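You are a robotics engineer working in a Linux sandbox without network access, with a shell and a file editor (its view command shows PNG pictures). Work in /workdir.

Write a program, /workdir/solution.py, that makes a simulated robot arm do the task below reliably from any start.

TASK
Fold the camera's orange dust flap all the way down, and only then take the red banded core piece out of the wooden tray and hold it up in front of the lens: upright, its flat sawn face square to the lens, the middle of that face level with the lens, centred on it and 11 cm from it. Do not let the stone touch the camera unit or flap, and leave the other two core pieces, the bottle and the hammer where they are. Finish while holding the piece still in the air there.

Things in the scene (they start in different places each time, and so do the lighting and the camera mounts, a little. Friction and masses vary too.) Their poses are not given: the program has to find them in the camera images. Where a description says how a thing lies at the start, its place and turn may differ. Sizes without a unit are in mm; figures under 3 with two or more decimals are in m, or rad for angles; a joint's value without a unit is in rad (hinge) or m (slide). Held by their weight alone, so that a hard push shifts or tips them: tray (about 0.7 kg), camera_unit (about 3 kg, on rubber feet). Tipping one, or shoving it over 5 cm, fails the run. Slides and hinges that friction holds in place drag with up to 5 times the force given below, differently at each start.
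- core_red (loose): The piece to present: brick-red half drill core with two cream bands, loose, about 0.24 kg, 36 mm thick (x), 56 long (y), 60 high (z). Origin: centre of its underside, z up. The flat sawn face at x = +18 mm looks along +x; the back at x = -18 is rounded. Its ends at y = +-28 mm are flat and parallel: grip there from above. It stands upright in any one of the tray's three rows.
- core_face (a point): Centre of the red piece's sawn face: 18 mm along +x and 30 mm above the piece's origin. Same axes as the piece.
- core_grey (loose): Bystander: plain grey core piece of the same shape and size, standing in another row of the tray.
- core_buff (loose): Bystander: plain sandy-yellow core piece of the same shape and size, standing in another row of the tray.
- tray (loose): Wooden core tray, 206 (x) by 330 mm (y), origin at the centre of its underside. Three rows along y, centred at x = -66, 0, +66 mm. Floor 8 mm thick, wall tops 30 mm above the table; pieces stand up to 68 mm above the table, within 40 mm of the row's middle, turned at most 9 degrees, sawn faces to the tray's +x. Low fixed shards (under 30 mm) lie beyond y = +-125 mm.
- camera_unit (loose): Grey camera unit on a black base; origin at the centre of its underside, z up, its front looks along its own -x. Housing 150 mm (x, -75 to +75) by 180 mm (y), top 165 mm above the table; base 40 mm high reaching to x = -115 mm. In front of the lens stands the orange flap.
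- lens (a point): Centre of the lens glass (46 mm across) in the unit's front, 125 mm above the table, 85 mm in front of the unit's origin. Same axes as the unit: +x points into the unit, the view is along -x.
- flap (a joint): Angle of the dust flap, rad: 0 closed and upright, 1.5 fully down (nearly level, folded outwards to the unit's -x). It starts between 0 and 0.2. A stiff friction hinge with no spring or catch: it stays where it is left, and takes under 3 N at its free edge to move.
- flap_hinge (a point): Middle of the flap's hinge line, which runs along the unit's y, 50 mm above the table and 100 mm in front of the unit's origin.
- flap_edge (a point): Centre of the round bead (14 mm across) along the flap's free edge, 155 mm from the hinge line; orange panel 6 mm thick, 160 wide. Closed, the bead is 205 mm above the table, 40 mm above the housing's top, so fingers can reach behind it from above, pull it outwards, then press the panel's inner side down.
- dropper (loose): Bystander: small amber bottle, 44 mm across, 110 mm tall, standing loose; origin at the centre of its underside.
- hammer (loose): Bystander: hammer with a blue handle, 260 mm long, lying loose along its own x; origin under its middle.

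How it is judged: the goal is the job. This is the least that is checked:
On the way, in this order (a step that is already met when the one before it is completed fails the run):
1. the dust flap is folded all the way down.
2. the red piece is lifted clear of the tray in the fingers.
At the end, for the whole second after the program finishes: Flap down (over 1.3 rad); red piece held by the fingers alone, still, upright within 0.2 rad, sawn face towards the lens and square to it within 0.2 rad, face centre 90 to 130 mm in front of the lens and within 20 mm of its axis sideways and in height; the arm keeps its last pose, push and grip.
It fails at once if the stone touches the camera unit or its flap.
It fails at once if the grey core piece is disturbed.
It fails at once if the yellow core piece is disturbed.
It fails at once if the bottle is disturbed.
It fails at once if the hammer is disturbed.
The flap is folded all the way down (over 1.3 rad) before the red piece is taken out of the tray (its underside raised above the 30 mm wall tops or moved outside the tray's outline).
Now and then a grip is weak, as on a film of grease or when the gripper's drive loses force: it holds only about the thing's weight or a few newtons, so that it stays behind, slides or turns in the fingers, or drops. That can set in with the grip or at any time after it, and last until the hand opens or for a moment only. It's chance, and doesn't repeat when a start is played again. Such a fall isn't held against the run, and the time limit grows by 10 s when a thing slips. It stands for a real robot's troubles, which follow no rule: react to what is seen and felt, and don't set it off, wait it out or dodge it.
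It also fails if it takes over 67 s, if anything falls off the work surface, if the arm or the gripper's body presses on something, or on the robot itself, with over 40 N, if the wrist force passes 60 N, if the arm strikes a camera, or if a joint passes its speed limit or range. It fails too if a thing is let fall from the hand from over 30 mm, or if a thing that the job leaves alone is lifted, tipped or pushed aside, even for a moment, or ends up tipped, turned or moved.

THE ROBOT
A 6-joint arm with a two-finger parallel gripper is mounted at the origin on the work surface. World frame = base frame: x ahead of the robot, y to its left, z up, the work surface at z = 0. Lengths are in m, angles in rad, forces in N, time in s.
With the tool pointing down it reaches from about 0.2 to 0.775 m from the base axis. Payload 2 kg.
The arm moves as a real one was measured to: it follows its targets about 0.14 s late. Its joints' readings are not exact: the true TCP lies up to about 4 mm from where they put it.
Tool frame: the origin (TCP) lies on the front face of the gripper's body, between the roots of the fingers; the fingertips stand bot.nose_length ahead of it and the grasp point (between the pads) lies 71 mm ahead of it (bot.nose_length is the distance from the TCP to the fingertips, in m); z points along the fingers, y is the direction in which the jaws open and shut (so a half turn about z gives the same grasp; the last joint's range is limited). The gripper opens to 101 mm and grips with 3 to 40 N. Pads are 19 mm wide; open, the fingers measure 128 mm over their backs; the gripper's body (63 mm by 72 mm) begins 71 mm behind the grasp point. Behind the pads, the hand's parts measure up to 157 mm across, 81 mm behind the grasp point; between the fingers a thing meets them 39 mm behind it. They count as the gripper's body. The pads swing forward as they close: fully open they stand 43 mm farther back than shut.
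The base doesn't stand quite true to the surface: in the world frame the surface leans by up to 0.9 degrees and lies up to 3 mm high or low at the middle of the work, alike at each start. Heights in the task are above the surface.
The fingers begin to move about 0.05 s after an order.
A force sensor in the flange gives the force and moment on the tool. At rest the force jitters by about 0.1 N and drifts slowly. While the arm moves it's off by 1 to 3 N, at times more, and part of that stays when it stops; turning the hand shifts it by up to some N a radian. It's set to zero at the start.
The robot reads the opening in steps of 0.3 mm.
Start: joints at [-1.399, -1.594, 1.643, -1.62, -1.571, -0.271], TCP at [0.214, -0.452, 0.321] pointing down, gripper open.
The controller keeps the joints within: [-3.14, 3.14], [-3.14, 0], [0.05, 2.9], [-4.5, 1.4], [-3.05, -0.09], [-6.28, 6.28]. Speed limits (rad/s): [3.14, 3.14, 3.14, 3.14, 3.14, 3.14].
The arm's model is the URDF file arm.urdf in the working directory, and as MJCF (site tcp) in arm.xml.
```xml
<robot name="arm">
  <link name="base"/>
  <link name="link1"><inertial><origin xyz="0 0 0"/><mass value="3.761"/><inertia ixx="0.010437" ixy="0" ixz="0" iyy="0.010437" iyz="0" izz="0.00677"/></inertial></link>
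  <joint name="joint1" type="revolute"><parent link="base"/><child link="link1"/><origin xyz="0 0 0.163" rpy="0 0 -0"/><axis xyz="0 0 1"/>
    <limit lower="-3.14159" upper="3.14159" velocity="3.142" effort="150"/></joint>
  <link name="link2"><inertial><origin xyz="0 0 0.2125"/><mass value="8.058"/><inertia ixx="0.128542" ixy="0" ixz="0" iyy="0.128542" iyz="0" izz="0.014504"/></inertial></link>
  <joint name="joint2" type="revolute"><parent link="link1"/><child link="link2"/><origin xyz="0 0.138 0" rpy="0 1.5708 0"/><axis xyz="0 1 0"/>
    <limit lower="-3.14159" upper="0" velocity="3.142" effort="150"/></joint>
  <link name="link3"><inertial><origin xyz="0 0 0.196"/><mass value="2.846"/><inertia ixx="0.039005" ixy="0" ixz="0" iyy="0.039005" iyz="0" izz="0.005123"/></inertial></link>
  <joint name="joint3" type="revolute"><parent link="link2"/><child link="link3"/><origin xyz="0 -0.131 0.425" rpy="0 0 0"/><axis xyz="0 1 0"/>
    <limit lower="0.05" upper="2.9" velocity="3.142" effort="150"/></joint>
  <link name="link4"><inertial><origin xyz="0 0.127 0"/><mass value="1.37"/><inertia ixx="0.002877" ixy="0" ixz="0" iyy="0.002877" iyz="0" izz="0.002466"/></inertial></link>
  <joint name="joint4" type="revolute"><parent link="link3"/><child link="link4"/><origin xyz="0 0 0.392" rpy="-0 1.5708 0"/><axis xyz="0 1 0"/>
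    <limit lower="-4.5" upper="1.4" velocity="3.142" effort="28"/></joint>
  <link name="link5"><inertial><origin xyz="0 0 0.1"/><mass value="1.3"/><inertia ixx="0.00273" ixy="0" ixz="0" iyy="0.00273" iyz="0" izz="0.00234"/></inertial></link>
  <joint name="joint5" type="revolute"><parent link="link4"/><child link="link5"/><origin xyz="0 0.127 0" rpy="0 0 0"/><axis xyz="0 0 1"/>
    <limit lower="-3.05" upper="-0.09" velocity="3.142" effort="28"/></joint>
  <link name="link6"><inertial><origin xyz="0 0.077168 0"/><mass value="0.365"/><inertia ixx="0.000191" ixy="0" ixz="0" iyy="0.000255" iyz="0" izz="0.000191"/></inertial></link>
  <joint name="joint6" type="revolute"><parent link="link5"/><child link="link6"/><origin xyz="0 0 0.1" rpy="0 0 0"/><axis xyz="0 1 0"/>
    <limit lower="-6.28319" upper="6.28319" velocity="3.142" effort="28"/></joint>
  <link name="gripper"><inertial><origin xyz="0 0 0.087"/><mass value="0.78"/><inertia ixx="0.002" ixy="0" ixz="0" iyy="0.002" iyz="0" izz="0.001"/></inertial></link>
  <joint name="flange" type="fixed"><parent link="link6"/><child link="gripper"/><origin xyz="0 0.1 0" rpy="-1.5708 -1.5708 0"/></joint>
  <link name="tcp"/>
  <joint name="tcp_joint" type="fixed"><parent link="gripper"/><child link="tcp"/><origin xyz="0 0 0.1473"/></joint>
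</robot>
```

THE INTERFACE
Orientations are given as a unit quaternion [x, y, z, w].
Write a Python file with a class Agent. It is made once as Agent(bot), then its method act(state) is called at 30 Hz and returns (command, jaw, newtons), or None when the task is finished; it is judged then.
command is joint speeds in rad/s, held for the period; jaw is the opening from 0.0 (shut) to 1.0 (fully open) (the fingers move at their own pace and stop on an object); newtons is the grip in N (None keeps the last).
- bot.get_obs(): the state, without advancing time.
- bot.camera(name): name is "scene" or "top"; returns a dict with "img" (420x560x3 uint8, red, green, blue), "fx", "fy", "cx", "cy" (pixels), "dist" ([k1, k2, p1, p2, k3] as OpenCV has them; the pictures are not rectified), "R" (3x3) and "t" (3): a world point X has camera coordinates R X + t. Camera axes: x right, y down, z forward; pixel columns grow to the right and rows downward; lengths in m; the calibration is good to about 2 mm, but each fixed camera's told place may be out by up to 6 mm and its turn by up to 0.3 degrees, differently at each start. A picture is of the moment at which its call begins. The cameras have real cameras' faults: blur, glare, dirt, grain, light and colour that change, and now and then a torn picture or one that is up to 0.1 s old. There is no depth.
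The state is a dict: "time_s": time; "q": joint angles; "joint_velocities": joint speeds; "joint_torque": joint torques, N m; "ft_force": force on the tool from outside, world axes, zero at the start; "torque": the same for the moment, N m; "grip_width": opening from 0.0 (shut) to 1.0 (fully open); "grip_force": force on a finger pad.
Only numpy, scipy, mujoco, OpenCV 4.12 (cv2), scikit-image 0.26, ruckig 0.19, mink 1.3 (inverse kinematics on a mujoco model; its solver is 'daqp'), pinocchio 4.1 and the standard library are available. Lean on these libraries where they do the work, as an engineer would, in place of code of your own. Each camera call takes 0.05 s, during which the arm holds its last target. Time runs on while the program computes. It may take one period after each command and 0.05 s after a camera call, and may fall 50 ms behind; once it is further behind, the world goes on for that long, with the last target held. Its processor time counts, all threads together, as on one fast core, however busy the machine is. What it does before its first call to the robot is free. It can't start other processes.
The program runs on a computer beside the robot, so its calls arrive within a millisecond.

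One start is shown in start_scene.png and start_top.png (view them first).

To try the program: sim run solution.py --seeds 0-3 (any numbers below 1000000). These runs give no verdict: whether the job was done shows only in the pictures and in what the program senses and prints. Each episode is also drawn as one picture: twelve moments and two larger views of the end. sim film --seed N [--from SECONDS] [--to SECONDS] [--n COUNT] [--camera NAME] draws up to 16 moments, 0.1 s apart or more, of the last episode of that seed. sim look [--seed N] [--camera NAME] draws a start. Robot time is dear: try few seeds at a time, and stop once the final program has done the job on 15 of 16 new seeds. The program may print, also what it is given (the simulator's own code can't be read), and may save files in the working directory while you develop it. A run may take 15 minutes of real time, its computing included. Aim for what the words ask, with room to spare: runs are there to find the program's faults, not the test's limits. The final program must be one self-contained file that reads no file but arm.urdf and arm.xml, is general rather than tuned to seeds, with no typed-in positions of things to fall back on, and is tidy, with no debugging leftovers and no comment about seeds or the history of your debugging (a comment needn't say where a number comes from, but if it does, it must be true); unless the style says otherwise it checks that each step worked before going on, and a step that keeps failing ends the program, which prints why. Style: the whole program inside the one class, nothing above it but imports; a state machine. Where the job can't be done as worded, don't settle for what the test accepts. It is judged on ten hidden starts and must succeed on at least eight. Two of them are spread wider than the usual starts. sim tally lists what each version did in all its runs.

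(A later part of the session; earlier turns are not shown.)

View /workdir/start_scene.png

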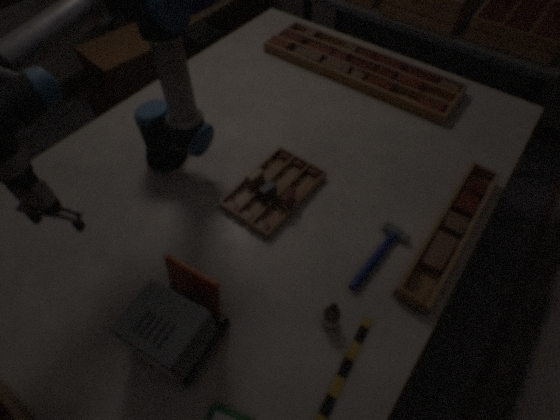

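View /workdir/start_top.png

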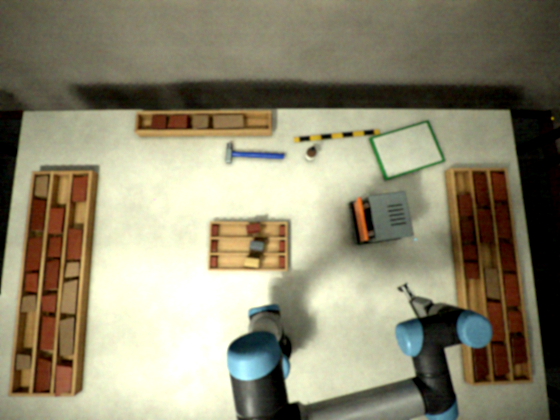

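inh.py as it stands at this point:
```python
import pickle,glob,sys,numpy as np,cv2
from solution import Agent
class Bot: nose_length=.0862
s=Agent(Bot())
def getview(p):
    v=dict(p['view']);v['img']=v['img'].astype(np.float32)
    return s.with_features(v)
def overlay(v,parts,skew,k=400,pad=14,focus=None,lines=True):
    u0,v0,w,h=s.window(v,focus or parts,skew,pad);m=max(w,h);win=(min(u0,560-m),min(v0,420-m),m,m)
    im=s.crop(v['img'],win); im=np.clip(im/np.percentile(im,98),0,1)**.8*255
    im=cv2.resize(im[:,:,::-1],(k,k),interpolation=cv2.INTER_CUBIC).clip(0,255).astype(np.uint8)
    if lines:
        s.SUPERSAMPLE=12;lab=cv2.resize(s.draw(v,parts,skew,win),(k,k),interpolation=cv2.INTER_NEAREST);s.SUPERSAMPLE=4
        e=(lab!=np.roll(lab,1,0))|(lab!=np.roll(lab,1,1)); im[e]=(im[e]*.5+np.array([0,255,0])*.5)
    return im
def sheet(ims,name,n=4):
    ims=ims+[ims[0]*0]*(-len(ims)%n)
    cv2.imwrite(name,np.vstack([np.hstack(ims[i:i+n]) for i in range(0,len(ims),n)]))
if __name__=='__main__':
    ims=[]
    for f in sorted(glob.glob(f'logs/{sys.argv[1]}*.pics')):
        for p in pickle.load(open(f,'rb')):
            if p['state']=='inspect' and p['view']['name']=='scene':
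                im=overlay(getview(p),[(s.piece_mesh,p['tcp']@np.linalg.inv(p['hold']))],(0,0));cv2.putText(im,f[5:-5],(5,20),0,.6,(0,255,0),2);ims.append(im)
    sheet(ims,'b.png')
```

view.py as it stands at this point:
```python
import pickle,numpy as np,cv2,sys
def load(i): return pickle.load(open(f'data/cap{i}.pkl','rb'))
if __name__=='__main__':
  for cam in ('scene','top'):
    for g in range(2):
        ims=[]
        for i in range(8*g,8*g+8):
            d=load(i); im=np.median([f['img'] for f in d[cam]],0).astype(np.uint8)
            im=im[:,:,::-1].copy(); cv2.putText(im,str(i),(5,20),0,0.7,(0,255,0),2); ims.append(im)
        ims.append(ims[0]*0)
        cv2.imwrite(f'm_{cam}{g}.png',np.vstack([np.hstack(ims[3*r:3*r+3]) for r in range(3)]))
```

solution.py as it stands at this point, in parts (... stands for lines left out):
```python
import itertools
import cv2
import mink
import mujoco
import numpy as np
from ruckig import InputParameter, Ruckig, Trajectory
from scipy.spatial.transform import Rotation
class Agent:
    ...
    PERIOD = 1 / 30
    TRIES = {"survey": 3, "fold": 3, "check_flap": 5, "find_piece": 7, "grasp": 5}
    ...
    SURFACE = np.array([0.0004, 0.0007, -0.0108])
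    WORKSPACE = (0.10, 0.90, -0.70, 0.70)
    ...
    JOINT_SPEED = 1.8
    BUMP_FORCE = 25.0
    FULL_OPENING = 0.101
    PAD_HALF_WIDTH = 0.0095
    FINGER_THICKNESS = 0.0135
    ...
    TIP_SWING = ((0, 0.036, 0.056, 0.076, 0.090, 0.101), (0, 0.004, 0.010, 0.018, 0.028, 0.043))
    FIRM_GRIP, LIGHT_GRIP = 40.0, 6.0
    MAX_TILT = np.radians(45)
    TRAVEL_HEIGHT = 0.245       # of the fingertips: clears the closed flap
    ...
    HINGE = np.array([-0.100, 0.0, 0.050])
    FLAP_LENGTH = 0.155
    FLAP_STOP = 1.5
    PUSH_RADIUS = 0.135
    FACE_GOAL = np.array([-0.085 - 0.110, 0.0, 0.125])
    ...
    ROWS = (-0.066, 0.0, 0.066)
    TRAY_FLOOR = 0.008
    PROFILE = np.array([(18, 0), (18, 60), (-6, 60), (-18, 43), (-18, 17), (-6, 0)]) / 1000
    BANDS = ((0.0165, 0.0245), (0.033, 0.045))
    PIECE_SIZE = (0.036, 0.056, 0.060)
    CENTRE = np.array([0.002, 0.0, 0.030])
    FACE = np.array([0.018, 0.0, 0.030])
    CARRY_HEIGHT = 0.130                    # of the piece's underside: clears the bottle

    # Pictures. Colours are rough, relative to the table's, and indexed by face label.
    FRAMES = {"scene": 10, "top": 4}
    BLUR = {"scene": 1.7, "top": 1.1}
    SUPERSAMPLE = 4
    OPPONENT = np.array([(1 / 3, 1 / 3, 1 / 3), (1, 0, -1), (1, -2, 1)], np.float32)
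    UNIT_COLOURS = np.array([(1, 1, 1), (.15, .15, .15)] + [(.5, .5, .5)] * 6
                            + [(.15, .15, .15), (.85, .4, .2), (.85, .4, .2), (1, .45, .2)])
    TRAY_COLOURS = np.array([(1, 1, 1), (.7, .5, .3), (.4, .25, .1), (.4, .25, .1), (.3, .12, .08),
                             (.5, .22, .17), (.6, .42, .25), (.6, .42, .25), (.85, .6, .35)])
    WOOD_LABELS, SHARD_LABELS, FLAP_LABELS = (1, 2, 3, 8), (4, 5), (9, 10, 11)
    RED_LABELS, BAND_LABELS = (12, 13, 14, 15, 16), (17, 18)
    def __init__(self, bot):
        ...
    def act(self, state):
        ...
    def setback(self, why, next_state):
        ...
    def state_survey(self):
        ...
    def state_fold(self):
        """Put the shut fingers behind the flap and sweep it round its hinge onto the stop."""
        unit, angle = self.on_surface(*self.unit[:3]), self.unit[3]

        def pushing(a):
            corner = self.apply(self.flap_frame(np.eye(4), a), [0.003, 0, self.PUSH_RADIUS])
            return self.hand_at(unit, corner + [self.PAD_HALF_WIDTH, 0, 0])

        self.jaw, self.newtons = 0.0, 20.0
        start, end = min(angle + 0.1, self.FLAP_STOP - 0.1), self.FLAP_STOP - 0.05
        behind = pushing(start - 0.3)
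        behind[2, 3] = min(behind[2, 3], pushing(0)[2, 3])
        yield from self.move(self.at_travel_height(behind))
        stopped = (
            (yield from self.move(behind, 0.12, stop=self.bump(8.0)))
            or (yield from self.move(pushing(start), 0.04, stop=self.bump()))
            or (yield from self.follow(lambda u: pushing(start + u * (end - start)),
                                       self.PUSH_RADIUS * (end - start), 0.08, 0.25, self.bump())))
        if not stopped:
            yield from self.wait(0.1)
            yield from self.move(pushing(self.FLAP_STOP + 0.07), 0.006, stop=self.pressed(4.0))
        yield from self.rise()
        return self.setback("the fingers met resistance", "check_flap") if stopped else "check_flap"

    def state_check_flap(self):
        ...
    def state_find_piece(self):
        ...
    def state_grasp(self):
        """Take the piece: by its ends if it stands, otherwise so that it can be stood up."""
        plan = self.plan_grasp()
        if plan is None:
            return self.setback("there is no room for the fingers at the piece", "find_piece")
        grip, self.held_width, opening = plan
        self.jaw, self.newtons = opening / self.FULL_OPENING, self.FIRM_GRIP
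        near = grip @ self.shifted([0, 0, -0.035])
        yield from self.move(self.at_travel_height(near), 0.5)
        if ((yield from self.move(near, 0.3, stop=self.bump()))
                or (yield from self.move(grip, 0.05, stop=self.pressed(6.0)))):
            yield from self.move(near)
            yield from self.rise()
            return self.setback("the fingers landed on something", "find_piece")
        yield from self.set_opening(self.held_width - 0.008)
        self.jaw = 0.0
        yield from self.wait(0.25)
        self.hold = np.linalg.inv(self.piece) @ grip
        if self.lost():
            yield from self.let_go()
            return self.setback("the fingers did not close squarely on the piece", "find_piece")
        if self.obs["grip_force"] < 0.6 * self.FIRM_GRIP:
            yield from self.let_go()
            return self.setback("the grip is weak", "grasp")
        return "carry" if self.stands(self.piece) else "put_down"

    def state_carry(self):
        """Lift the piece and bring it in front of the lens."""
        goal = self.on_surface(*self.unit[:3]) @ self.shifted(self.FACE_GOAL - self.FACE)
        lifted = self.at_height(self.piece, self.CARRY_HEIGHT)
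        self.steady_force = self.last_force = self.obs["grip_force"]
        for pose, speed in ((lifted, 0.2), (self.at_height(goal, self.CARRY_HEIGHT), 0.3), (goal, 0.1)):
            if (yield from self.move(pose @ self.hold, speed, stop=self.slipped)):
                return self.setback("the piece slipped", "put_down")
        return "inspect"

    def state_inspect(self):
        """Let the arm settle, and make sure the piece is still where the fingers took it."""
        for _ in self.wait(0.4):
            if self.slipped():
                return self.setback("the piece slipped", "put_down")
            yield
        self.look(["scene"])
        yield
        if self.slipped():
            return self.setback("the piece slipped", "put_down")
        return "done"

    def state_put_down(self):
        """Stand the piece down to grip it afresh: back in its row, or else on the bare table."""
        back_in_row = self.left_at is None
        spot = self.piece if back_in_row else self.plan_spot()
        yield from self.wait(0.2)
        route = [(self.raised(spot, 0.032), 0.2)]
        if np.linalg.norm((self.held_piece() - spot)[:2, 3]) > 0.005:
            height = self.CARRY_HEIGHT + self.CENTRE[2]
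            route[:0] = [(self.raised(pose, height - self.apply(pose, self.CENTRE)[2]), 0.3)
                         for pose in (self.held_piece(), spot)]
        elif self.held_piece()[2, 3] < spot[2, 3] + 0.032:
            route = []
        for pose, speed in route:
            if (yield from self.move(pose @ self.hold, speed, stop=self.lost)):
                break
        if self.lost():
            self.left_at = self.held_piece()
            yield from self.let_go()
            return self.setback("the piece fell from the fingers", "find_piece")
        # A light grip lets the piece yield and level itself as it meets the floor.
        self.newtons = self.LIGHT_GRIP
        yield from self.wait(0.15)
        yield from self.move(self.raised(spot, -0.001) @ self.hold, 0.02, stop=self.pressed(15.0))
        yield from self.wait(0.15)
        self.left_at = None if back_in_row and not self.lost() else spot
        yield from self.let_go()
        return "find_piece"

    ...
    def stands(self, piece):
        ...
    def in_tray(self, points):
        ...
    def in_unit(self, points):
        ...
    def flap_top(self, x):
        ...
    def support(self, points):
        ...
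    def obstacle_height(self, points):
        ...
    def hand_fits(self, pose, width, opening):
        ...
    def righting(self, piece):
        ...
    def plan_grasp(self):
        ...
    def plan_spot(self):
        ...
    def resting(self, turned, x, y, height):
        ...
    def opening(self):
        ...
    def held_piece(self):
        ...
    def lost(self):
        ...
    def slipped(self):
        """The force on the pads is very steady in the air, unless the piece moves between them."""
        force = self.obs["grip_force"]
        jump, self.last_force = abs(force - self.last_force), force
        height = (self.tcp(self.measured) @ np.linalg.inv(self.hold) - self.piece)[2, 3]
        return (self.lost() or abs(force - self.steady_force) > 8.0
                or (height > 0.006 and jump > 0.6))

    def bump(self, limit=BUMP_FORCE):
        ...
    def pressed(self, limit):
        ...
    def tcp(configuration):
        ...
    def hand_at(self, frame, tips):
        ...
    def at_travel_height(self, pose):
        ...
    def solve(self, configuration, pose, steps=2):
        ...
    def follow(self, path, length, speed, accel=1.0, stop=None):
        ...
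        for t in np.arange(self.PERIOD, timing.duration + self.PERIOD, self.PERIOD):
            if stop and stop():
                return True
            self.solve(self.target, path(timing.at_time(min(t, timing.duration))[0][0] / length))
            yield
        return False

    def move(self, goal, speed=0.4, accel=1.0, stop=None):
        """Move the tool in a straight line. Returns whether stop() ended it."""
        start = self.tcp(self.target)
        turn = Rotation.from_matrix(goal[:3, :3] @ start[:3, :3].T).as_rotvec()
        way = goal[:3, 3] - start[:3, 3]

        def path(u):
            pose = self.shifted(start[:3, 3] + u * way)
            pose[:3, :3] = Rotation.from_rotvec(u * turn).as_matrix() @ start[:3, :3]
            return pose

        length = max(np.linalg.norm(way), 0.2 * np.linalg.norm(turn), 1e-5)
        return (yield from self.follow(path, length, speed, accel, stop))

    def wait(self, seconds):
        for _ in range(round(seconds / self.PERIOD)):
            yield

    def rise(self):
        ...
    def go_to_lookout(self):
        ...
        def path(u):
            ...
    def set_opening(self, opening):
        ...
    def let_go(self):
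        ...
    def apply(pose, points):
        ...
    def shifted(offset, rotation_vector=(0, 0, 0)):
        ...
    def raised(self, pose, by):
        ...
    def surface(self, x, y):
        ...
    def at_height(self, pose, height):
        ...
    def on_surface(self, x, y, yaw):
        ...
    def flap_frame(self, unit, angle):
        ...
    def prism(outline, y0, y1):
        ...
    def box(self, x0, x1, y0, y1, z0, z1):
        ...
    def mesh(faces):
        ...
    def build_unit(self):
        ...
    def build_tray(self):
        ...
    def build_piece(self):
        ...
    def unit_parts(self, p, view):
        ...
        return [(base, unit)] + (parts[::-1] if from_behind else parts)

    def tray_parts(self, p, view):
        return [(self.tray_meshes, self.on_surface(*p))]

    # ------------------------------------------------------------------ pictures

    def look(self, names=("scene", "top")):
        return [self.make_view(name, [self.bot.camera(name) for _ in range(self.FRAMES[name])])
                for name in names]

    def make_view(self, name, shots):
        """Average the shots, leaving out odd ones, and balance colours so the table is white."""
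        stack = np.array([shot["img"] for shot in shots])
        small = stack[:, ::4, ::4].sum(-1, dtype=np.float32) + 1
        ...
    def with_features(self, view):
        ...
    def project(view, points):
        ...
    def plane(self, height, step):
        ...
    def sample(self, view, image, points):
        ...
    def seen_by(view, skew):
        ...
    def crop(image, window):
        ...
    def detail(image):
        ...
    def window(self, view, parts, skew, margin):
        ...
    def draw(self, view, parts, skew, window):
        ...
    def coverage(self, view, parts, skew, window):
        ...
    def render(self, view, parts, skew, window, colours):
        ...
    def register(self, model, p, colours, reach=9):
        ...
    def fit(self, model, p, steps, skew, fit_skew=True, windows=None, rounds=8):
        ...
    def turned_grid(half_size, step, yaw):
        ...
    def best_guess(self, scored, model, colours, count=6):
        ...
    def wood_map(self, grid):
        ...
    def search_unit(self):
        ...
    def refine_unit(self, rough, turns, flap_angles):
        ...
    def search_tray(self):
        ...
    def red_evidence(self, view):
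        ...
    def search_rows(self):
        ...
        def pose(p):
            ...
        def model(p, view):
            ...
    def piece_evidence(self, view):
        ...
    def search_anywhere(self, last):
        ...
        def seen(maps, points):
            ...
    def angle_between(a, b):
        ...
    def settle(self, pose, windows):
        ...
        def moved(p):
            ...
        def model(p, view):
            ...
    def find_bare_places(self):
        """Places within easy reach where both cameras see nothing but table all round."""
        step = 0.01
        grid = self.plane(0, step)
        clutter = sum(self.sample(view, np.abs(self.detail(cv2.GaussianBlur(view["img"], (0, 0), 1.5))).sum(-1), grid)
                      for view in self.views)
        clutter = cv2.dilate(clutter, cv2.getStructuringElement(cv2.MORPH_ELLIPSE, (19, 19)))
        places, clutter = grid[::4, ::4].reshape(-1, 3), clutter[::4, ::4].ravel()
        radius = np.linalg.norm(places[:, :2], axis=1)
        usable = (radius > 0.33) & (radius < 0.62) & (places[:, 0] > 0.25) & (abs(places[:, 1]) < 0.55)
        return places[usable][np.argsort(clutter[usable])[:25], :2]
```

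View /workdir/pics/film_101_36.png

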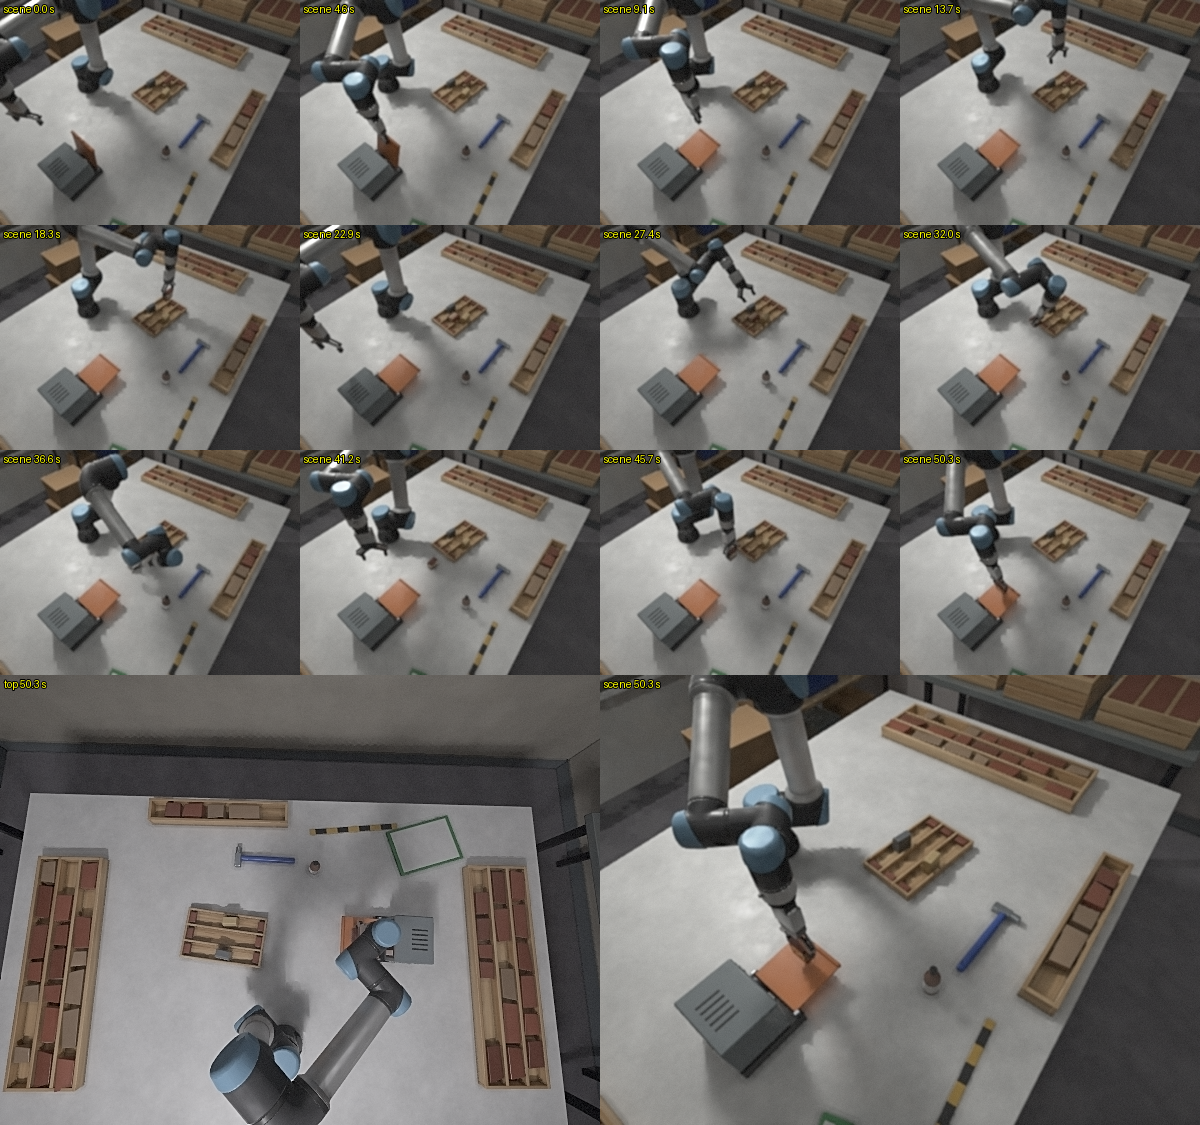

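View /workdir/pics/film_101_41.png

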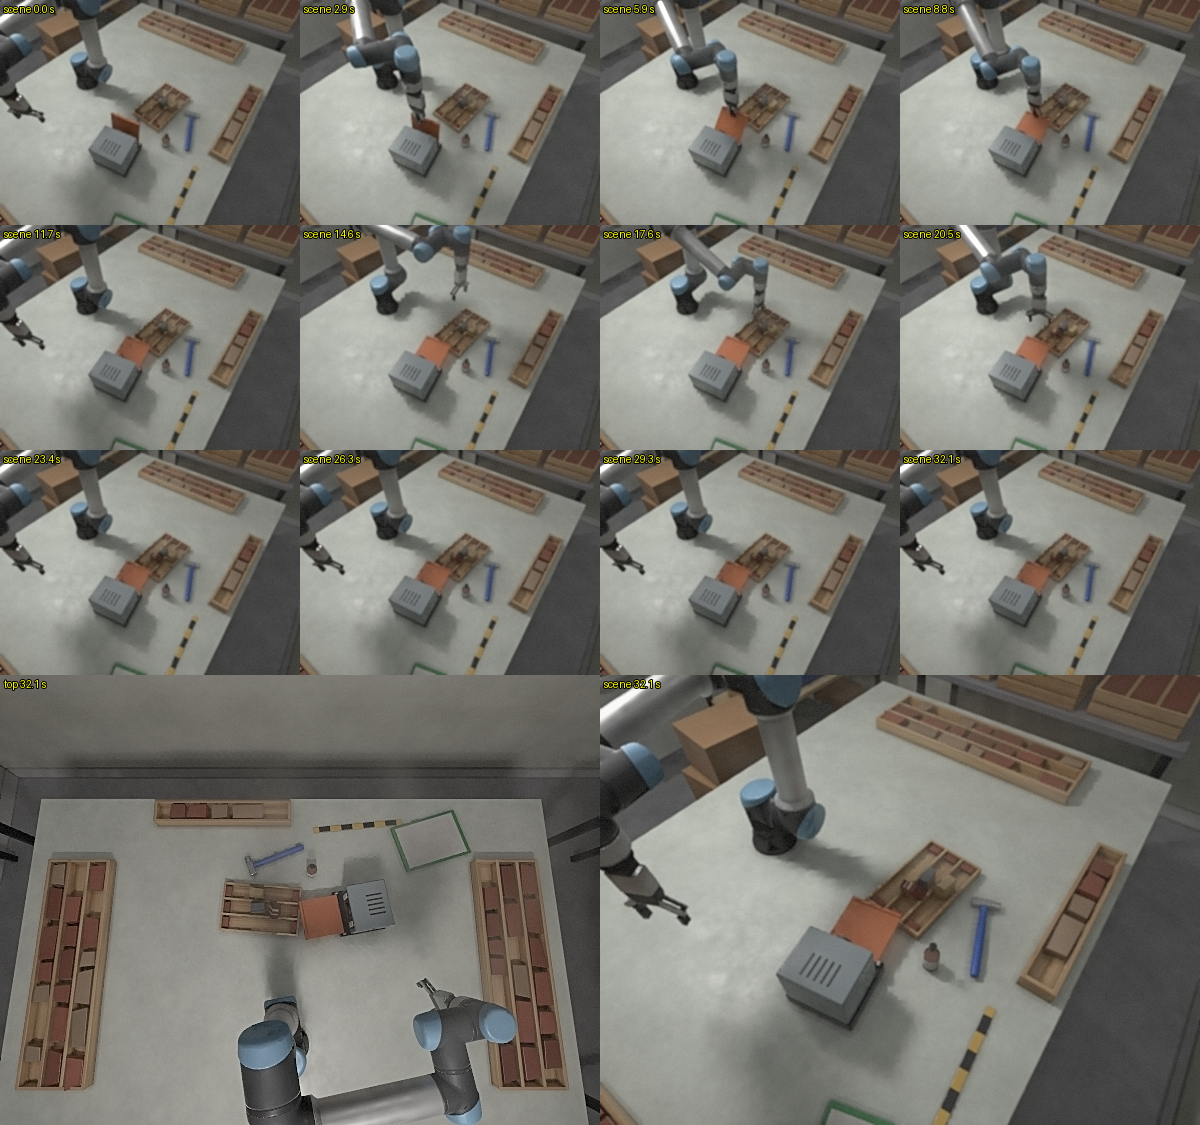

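```bash
cd /workdir; cat > shape3.py <<'E'
import os;os.environ['OMP_NUM_THREADS']=os.environ['OPENBLAS_NUM_THREADS']='1'
from inh import *
from multiprocessing import Pool
np.set_printoptions(precision=1,suppress=True,linewidth=220)
D=dict(bx=20,by=33,bz=-4,bc=25,lx=10,l0=14,l1=33,z1=-4,l2=55,z2=28,l3=42,l4=29,z4=36,px=9.5,py=39,pz0=44)
def build(D):
    d={k:v/1000 for k,v in D.items()};globals().update({'_'+k:v for k,v in d.items()})
    link=s.prism([(_l1,_z1),(_l2,_z2),(_l3,_pz0),(_l4,_z4),(_l0,0)],-_lx,_lx)
    pad=s.box(.028,_py,-_px,_px,_pz0,.0766)
    s.finger=[s.mesh([(19+3*k,f) for i,f in enumerate(pad)]+[(20+3*k+(i>4),f) for i,f in enumerate(link)]) for k in(0,1)]
    s.body=s.mesh([(27,f) for f in s.box(-_bx,_bx,-_by,_by,_bz-_bc,_bz)]+[(25+(i>3),f) for i,f in enumerate(s.box(-_bx,_bx,-_by,_by,-.12,_bz-_bc)) if i!=3])
def parts(p,v,it):
    H=s.shifted(np.r_[p[:2]-it['us'],0]);T=H@it['tcp'];P=H@it['P']@s.shifted([p[2],0,-p[3]])
    sg=np.sign((v['eye']-T[:3,3])@T[:3,1]);k=s.shifted(-np.r_[it['us'],0])
    bg=[((s.tray_meshes[0]+27,s.tray_meshes[1]),k@s.on_surface(*it['tray']))]+[(m,k@t) for m,t in s.unit_parts(it['unit'],v)]
    return bg+[(s.finger[0],T@s.shifted(0,[0,0,-sg*np.pi/2])),(s.piece_mesh,P),(s.finger[1],T@s.shifted(0,[0,0,sg*np.pi/2])),(s.body,T)]
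build(D);items=[]
for f in sorted(glob.glob('logs/*.pics')):
    L=[p for p in pickle.load(open(f,'rb')) if p['state']=='inspect' and p['view']['name']=='scene']
    if f[5]=='s':continue
    for j,p in enumerate(L if len(L)<2 else [L[0],L[-1]]):
        v=getview(p);P=p['tcp']@np.linalg.inv(p['hold'])
        items.append(dict(v=v,tcp=p['tcp'],P=P,unit=p['unit'],tray=p['tray'],us=p['unit_skew'],name=f[5:-5]+str(j),win=s.window(v,[(s.piece_mesh,s.raised(P,-.02)),(s.piece_mesh,s.raised(P,.05))],p['unit_skew'],11)))
SL=('a_5263760','c_5333331')
def cost(a):
    k,D,p=a;build(D);it=items[k];v=it['v'];w=it['win']
    A=s.detail(s.coverage(v,parts(p,v,it),(0,0),w));A=A.reshape(-1,A.shape[2])[:,1:];b=s.detail(s.crop(v['img'],w)).reshape(-1,3)
    e=b-A@np.linalg.solve(A.T@A+.02*np.eye(A.shape[1]),A.T@b);C=e.T@e/len(e);return np.log(np.linalg.det(C+.01*np.trace(C)*np.eye(3)))
def refit(a):
    k,D,p,z=a;build(D);it=items[k];s.views=[it['v']]
    r=s.fit(lambda q,v:parts(np.r_[q,z],v,it),p[:3],[.002,.002,.002],(0,0),False,[it['win']]);return np.r_[r[0],z],r[2]
if __name__=='__main__':
    pool=Pool(4);P=[np.zeros(4) for it in items];H=[k for k,it in enumerate(items) if it['name'] not in SL]
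    for rnd in range(4):
        P=[r[0] for r in pool.map(refit,[(k,D,P[k],0) for k in range(len(items))])]
        for key in D:
            tot=lambda:sum(pool.map(cost,[(k,D,P[k]) for k in H]));c0=tot()
            for sg in(1.5,-1.5):
                for _ in range(2):
                    D[key]+=sg;c=tot()
                    if c<c0-.03:c0=c
                    else:D[key]-=sg;break
    print(D,flush=True);ims=[];build(D)
    Z=np.arange(-6,25,3)/1000
    for k,it in enumerate(items):
        R=pool.map(refit,[(k,D,P[k],z) for z in Z]);c=np.array([r[1] for r in R]);b=R[c.argmin()][0];print(it['name'],b*1000,((c-c.min())*100).round().astype(int))
        v=it['v'];pp=parts(b,v,it);ims.append(overlay(v,pp,(0,0),300,16,focus=pp[4:7]))
    sheet(ims,'b.png',6)
E
time python shape3.py; wc -l solution.py
```

```text
{'bx': 17.0, 'by': 28.5, 'bz': -16.0, 'bc': 34.0, 'lx': 10.0, 'l0': 15.5, 'l1': 33.0, 'z1': -10.0, 'l2': 55.0, 'z2': 28.0, 'l3': 42.0, 'l4': 35.0, 'z4': 33.0, 'px': 8.0, 'py': 40.5, 'pz0': 44.0}
a_4092950 [-1.5  4.2  0.6  3. ] [ 9  3  0  0  3  7 13 20 30 38 47]
a_4624220 [ 0.5 -0.3 -5.9 12. ] [17  8  6  5  1  3  0  1  6 12 16]
a_4693140 [1.  2.2 0.9 0. ] [13  6  0  0  1  6 13 22 32 49 70]
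a_4994640 [-2.   3.4 -0.5  3. ] [12  6  3  0  2  3  4  7  7 12 16]
a_5263760 [-0.7  6.8  2.3  0. ] [13  6  0  1  1  3  8 11 11 18 21]
a_5273220 [ 2.8  6.7 -0.8  3. ] [11  6  2  0  0  2  5  7 11 16 20]
a_5474550 [-3.   7.3  3.2 18. ] [33 25 20 18  8  6  6  1  0  1  5]
a_5973320 [-5.6  6.5  4.9  3. ] [13  8  5  0  1  1  9  8 15 20 31]
c_4064920 [-2.4  1.3  2.4  3. ] [20 10  4  0  1  5  7 15 20 25 30]
c_4064921 [-2.7  1.3  2.7  3. ] [20 11  4  0  1  6  9 14 21 26 31]
c_5304590 [-0.6 -0.8 -1.9 12. ] [17 14  9  7  4  1  0  1  0  1  0]
c_5304591 [-0.8 -0.8 -2.5 18. ] [20 14 11  8  4  3  1  1  0  0  2]
c_5333330 [-3.   4.2  0.2  9. ] [19 11  8  5  1  0  2  4  7 12 16]
c_5333331 [-2.6  4.2  0.9 15. ] [33 27 21 15  7  4  2  0  1  1  2]
e_3993810 [-1.8 -0.2  1.6  9. ] [29 20 13  1  2  0  4 14 17 26 32]
e_4214860 [-0.8  0.4 -0.6 18. ] [39 27 20 15  7  6  2  2  0  4  6]
e_5603330 [-1.1  5.1 -1.4 12. ] [33 27 18 11  6  2  0  3  7 11 17]
957 solution.py

real	0m4.884s
user	0m14.630s
sys	0m0.423s
```

```bash
cd /workdir; python - <<'E'
s=open('solution.py').read()
def rep(a,b,n=1):
    global s
    assert a in s,a
    s=s.replace(a,b)
rep("        behind[2, 3] = min(behind[2, 3], pushing(0)[2, 3])\n","")
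a=s.index("    def state_carry(self):");b=s.index("        if self.lost():\n            self.left_at = self.held_piece()")
s=s[:a]+'''    def state_carry(self):
        """Lift the piece and bring it in front of the lens, feeling for a slip all the way."""
        goal = self.on_surface(*self.unit[:3]) @ self.shifted(self.FACE_GOAL - self.FACE)
        self.steady_force = self.last_force = self.obs["grip_force"]
        if ((yield from self.transfer(goal, self.slipped))
                or (yield from self.move(goal @ self.hold, 0.1, stop=self.slipped))):
            return self.setback("the piece slipped", "put_down")
        return "present"

    def state_present(self):
        """Let the arm come to rest, with the piece still firmly held."""
        for _ in self.wait(0.5):
            if self.slipped():
                return self.setback("the piece slipped", "put_down")
            yield
        return "done"

    def state_put_down(self):
        """Stand the piece down to grip it afresh: back in its row, or else on the bare table."""
        back_in_row = self.left_at is None
        spot = self.piece if back_in_row else self.plan_spot()
        yield from self.wait(0.2)
        if np.linalg.norm((self.held_piece() - spot)[:2, 3]) > 0.005:
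            yield from self.transfer(spot, self.lost)
        slack = 0.032 if self.stands(self.piece) else 0.015    # how much lower it may hang
        if self.held_piece()[2, 3] > spot[2, 3] + slack:
            yield from self.move(self.raised(spot, slack) @ self.hold, 0.2, stop=self.lost)
'''+s[b:]
rep("jump > 0.6","jump > 0.3")
rep('''    def move(self, goal, speed=0.4, accel=1.0, stop=None):
        """Move the tool in a straight line. Returns whether stop() ended it."""''','''    def move(self, goal, speed=0.4, stop=None, bend=np.zeros(3)):
        """Move the tool in a line, bowed out by bend at halfway. Returns whether stop() ended it."""''')
rep("pose = self.shifted(start[:3, 3] + u * way)","pose = self.shifted(start[:3, 3] + u * way + 4 * u * (1 - u) * bend)")
rep('''        length = max(np.linalg.norm(way), 0.2 * np.linalg.norm(turn), 1e-5)
        return (yield from self.follow(path, length, speed, accel, stop))
''','''        length = max(np.linalg.norm(way) + np.linalg.norm(bend), 0.2 * np.linalg.norm(turn), 1e-5)
        return (yield from self.follow(path, length, speed, 1.0, stop))

    def transfer(self, goal, stop):
        """Lift the held piece and bring it above a goal. Returns whether stop() ended it."""
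        start = self.held_piece()
        x, y, _ = self.in_unit(np.linspace(start[:3, 3], goal[:3, 3], 20)).T
        height = self.CARRY_HEIGHT
        if np.any((abs(x) < 0.17) & (abs(y) < 0.18)):
            height += 0.065
        ends = [self.raised(pose, self.surface(*pose[:2, 3]) + height - self.apply(pose, self.CENTRE)[2])
                for pose in (start, goal)]
        bend = np.zeros(3)
        if self.left_at is None:
            # Keep over the piece's own row, so that it would not fall on the other pieces.
            along_row = self.on_surface(*self.tray)[:3, 1]
            half_way = (start[:3, 3] + goal[:3, 3]) / 2 - self.piece[:3, 3]
            bend[:2] = ((half_way @ along_row) * along_row - half_way)[:2] / 2
        return ((yield from self.move(ends[0] @ self.hold, 0.2, stop))
                or (yield from self.move(ends[1] @ self.hold, 0.3, stop, bend)))
''')
rep("CARRY_HEIGHT = 0.130                    # of the piece's underside: clears the bottle","CARRY_HEIGHT = 0.160        # of the piece's centre: clears the bottle")
rep('''        usable = (radius > 0.33) & (radius < 0.62) & (places[:, 0] > 0.25) & (abs(places[:, 1]) < 0.55)
''','''        usable = ((radius > 0.33) & (radius < 0.62) & (places[:, 0] > 0.25)
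                  & (self.in_unit(places)[:, 0] < -0.2))
''')
rep('''    def look(self, names=("scene", "top")):
        return [self.make_view(name, [self.bot.camera(name) for _ in range(self.FRAMES[name])])
                for name in names]''','''    def look(self):
        return [self.make_view(name, [self.bot.camera(name) for _ in range(count)])
                for name, count in self.FRAMES.items()]''')
rep('FRAMES = {"scene": 10, "top": 4}','FRAMES = {"scene": 12, "top": 4}')
open('solution.py','w').write(s)
h=open('hook.txt').read().replace("np.arccos(-s.tcp(s.target)[2,2])","np.arccos(min(1,-s.tcp(s.target)[2,2]))").replace("'inspect'","'present'");open('hook.txt','w').write(h)
E
sed -i "s/'inspect'/'present'/" ana.py
cat > tb.py <<'E'
import os;os.environ['OMP_NUM_THREADS']=os.environ['OPENBLAS_NUM_THREADS']='1'
from inh import *;from view import load
from multiprocessing import Pool
np.set_printoptions(precision=2,suppress=True,linewidth=220)
res=pickle.load(open('res2.pkl','rb'))
def one(i):
    d=load(i);s.views=[s.make_view(c,d[c][:12]) for c in('scene','top')];s.unit,s.unit_skew,s.tray,s.tray_skew,P=res[i]
    s.unit=np.r_[s.unit[:3],1.5]
    R=s.search_anywhere(s.raised(P,.03))
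    if R is None:return i,'none',s.dbg
    c=sorted(d[0] for d in s.dbg[1:]);s.piece=P;s.red_row=min(s.ROWS,key=lambda x:abs(x-s.in_tray(P[:3,3])[0]));s.target.update(np.array([-1.399,-1.594,1.643,-1.62,-1.571,-.271]));g=s.plan_grasp()
    return i,'%.2f'%s.angle_between(R,P),(R-P)[:3,3]*1000,'blob %.2f margin %.2f'%(s.dbg[0],c[1]-c[0]),R[2,:3],None if g is None else ((np.linalg.inv(P)@g[0])[2,3].round(4),round(g[2],3))
for r in Pool(4).map(one,res):print(*r)
E
python tb.py; python - <<'E'
import pickle,glob,numpy as np
o=[]
for f in sorted(glob.glob('/workdir/logs/*.log')):
    L=[l for l in pickle.load(open(f,'rb')) if l['tag']=='fold' and .1<l['tcp'][2,3]-.0862<.188];n=len(L)
    F=np.array([l['ft_force'] for l in L[:int(n*.85)]]);o.append(round(float(np.percentile(np.linalg.norm(F-F[:5].mean(0),axis=1),95)),1))
print(sorted(o))
E
```

```text
0 3.13 [ 3.22 -5.04 18.98] blob 0.63 margin 0.14 [0. 0. 1.] (np.float64(0.1042), 0.086)
1 0.79 [-18.99  -2.45  31.75] blob 0.62 margin 0.07 [-0.71  0.    0.71] (np.float64(0.1042), 0.086)
2 1.57 [-24.95  -4.98  36.97] blob 0.78 margin 0.06 [-1.  0.  0.] (np.float64(0.1042), 0.086)
3 3.09 [17.54 -4.28 31.72] blob 0.75 margin 0.30 [-0.71  0.    0.71] (np.float64(0.1042), 0.086)
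4 0.79 [-17.84  -3.29  31.69] blob 0.74 margin 0.43 [-0.71  0.    0.71] (np.float64(0.1042), 0.086)
5 1.57 [ -76.16 -250.18   72.01] blob 0.78 margin 0.07 [-1.  0.  0.] (np.float64(0.1042), 0.086)
6 3.13 [ 4.52 -6.85 78.98] blob 0.64 margin 0.22 [-0.  0. -1.] (np.float64(0.1042), 0.086)
7 0.01 [-0.65 -0.78 -0.1 ] blob 0.57 margin 0.51 [0. 0. 1.] (np.float64(0.1042), 0.086)
8 2.37 [-116.14  -92.6    77.11] blob 0.90 margin 0.05 [ 0. -1.  0.] (np.float64(0.1042), 0.086)
9 1.93 [  96.6  -254.24   74.22] blob 0.80 margin 0.04 [-1.  0.  0.] (np.float64(0.1042), 0.086)
10 2.25 [ -91.98 -151.79   50.76] blob 0.93 margin 0.06 [0. 0. 1.] (np.float64(0.1042), 0.074)
11 1.58 [ -43.68 -282.49   73.02] blob 0.90 margin 0.02 [-1.  0.  0.] (np.float64(0.1042), 0.086)
12 0.01 [-0.06  0.45 -0.05] blob 0.71 margin 0.22 [0. 0. 1.] (np.float64(0.1042), 0.086)
13 0.02 [ 0.38  0.25 -0.04] blob 0.72 margin 0.37 [0. 0. 1.] (np.float64(0.1042), 0.086)
14 0.01 [ 0.11  0.52 -0.04] blob 0.75 margin 0.39 [0. 0. 1.] (np.float64(0.1042), 0.086)
15 0.01 [ 0.32  0.74 -0.02] blob 0.68 margin 0.81 [0. 0. 1.] (np.float64(0.1042), 0.086)
21 0.01 [ 1.12  0.49 -0.04] blob 0.74 margin 0.02 [0. 0. 1.] (np.float64(0.1042), 0.086)
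30 0.04 [ 0.29  0.53 -0.02] blob 0.76 margin 0.19 [0. 0. 1.] (np.float64(0.1042), 0.086)
31 2.26 [   5.78 -273.79   74.56] blob 0.78 margin 0.05 [-1.  0.  0.] (np.float64(0.1042), 0.086)
32 0.02 [-0.13  0.08 -0.07] blob 0.72 margin 0.25 [0. 0. 1.] (np.float64(0.1042), 0.086)
33 0.03 [ 1.61 -0.83 -0.02] blob 0.67 margin 0.19 [0. 0. 1.] (np.float64(0.1042), 0.086)
34 3.12 [20.6   3.38 12.68] blob 0.76 margin 0.02 [-0.71  0.    0.71] (np.float64(0.1042), 0.086)
35 0.03 [ 0.83  0.81 -0.04] blob 0.73 margin 0.31 [0. 0. 1.] (np.float64(0.1042), 0.086)
36 0.79 [-15.97  -3.3   31.68] blob 0.69 margin 0.65 [-0.71  0.    0.71] (np.float64(0.1042), 0.086)
37 0.01 [ 2.38 -1.42 -0.03] blob 0.69 margin 0.04 [0. 0. 1.] (np.float64(0.1042), 0.086)
38 0.03 [ 1.24  0.73 -0.01] blob 0.78 margin 0.08 [0. 0. 1.] (np.float64(0.1042), 0.086)
39 1.94 [-125.49 -182.65   83.1 ] blob 0.92 margin 0.10 [0. 1. 0.] (np.float64(0.1042), 0.086)
40 2.13 [  47.78 -310.31   85.61] blob 0.74 margin 0.03 [ 0. -1.  0.] (np.float64(0.1042), 0.086)
41 0.10 [  75.1  -284.69   54.04] blob 0.71 margin 0.23 [0. 0. 1.] (np.float64(0.1042), 0.086)
42 0.01 [-0.04  0.94 -0.04] blob 0.72 margin 0.31 [0. 0. 1.] (np.float64(0.1042), 0.086)
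43 0.01 [-0.26  0.75 -0.03] blob 0.70 margin 0.18 [0. 0. 1.] (np.float64(0.1042), 0.086)
44 0.01 [-0.28  0.61 -0.05] blob 0.65 margin 0.30 [0. 0. 1.] (np.float64(0.1042), 0.086)
45 1.57 [-26.05  -1.28  36.96] blob 0.75 margin 0.08 [-1.  0.  0.] (np.float64(0.1042), 0.086)
46 0.01 [0.13 0.17 0.01] blob 0.74 margin 0.13 [0. 0. 1.] (np.float64(0.1042), 0.086)
47 1.58 [  -3.29 -288.81   75.01] blob 0.81 margin 0.04 [-1.  0.  0.] (np.float64(0.1042), 0.086)
48 0.01 [ 0.67  0.69 -0.07] blob 0.73 margin 0.27 [0. 0. 1.] (np.float64(0.1042), 0.086)
49 1.59 [-27.66  -5.28  36.97] blob 0.77 margin 0.01 [-1.  0.  0.] (np.float64(0.1042), 0.086)
50 2.10 [  27.98 -205.73   73.48] blob 0.73 margin 0.01 [-1.  0.  0.] (np.float64(0.1042), 0.086)
51 0.02 [-0.35  0.28 -0.06] blob 0.77 margin 0.31 [0. 0. 1.] (np.float64(0.1042), 0.086)
52 0.01 [ 0.28  0.29 -0.02] blob 0.57 margin 0.58 [0. 0. 1.] (np.float64(0.1042), 0.086)
53 0.02 [ 0.43  0.66 -0.03] blob 0.81 margin 0.30 [0. 0. 1.] (np.float64(0.1042), 0.086)
54 2.03 [-117.7  -216.17   22.67] blob nan margin 0.11 [0. 1. 0.] (np.float64(0.1042), 0.086)
55 0.01 [-0.57  1.   -0.04] blob 0.67 margin 0.13 [0. 0. 1.] (np.float64(0.1042), 0.086)
56 2.10 [ -34.22 -310.18   23.18] blob nan margin 0.00 [ 0. -1.  0.] (np.float64(0.1042), 0.086)
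57 0.03 [-0.32  0.69 -0.02] blob 0.75 margin 0.37 [0. 0. 1.] (np.float64(0.1042), 0.086)
58 1.58 [  15.52 -288.19   74.96] blob 0.87 margin 0.02 [-1.  0.  0.] (np.float64(0.1042), 0.086)
59 3.09 [38.08 -7.79 12.74] blob 0.74 margin 0.00 [-0.71  0.    0.71] (np.float64(0.1042), 0.086)
60 0.02 [ 1.04  0.96 -0.02] blob 0.70 margin 0.36 [0. 0. 1.] (np.float64(0.1042), 0.086)
61 1.63 [  16.42 -311.45   56.07] blob 0.94 margin 0.07 [0. 0. 1.] (np.float64(0.1042), 0.086)
62 0.05 [ 4.46 -4.52 18.94] blob 0.69 margin 0.19 [0. 0. 1.] (np.float64(0.1042), 0.086)
63 0.56 [ -48.59 -306.86   58.01] blob 0.71 margin 0.39 [0. 0. 1.] (np.float64(0.1042), 0.086)
64 0.02 [ 0.79  0.52 -0.03] blob 0.80 margin 0.33 [0. 0. 1.] (np.float64(0.1042), 0.086)
65 2.07 [-130.9  -274.33   73.83] blob 0.91 margin 0.02 [-1.  0.  0.] (np.float64(0.1042), 0.086)
66 0.18 [  0.18 -11.32  19.04] blob 0.61 margin 0.08 [0. 0. 1.] (np.float64(0.1042), 0.086)
67 0.06 [  8.67 -12.95  18.98] blob 0.77 margin 0.05 [0. 0. 1.] (np.float64(0.1042), 0.086)
68 2.77 [-101.2  -259.88   72.88] blob 0.97 margin 0.07 [-1.  0.  0.] (np.float64(0.1042), 0.086)
[3.0, 3.3, 4.1, 4.1, 5.2, 5.2, 6.3, 6.3, 6.4, 7.0, 7.1, 7.1, 7.8, 8.1, 8.4, 8.6, 9.0, 9.2, 9.4, 9.6, 10.0, 11.1, 11.3, 16.6]
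/workdir/solution.py:872: RuntimeWarning: divide by zero encountered in divide
  dull = np.clip(3 * (1 - warm / np.median(warm[flap > 0.9])), 0, 1)
/workdir/solution.py:872: RuntimeWarning: invalid value encountered in divide
  dull = np.clip(3 * (1 - warm / np.median(warm[flap > 0.9])), 0, 1)
```

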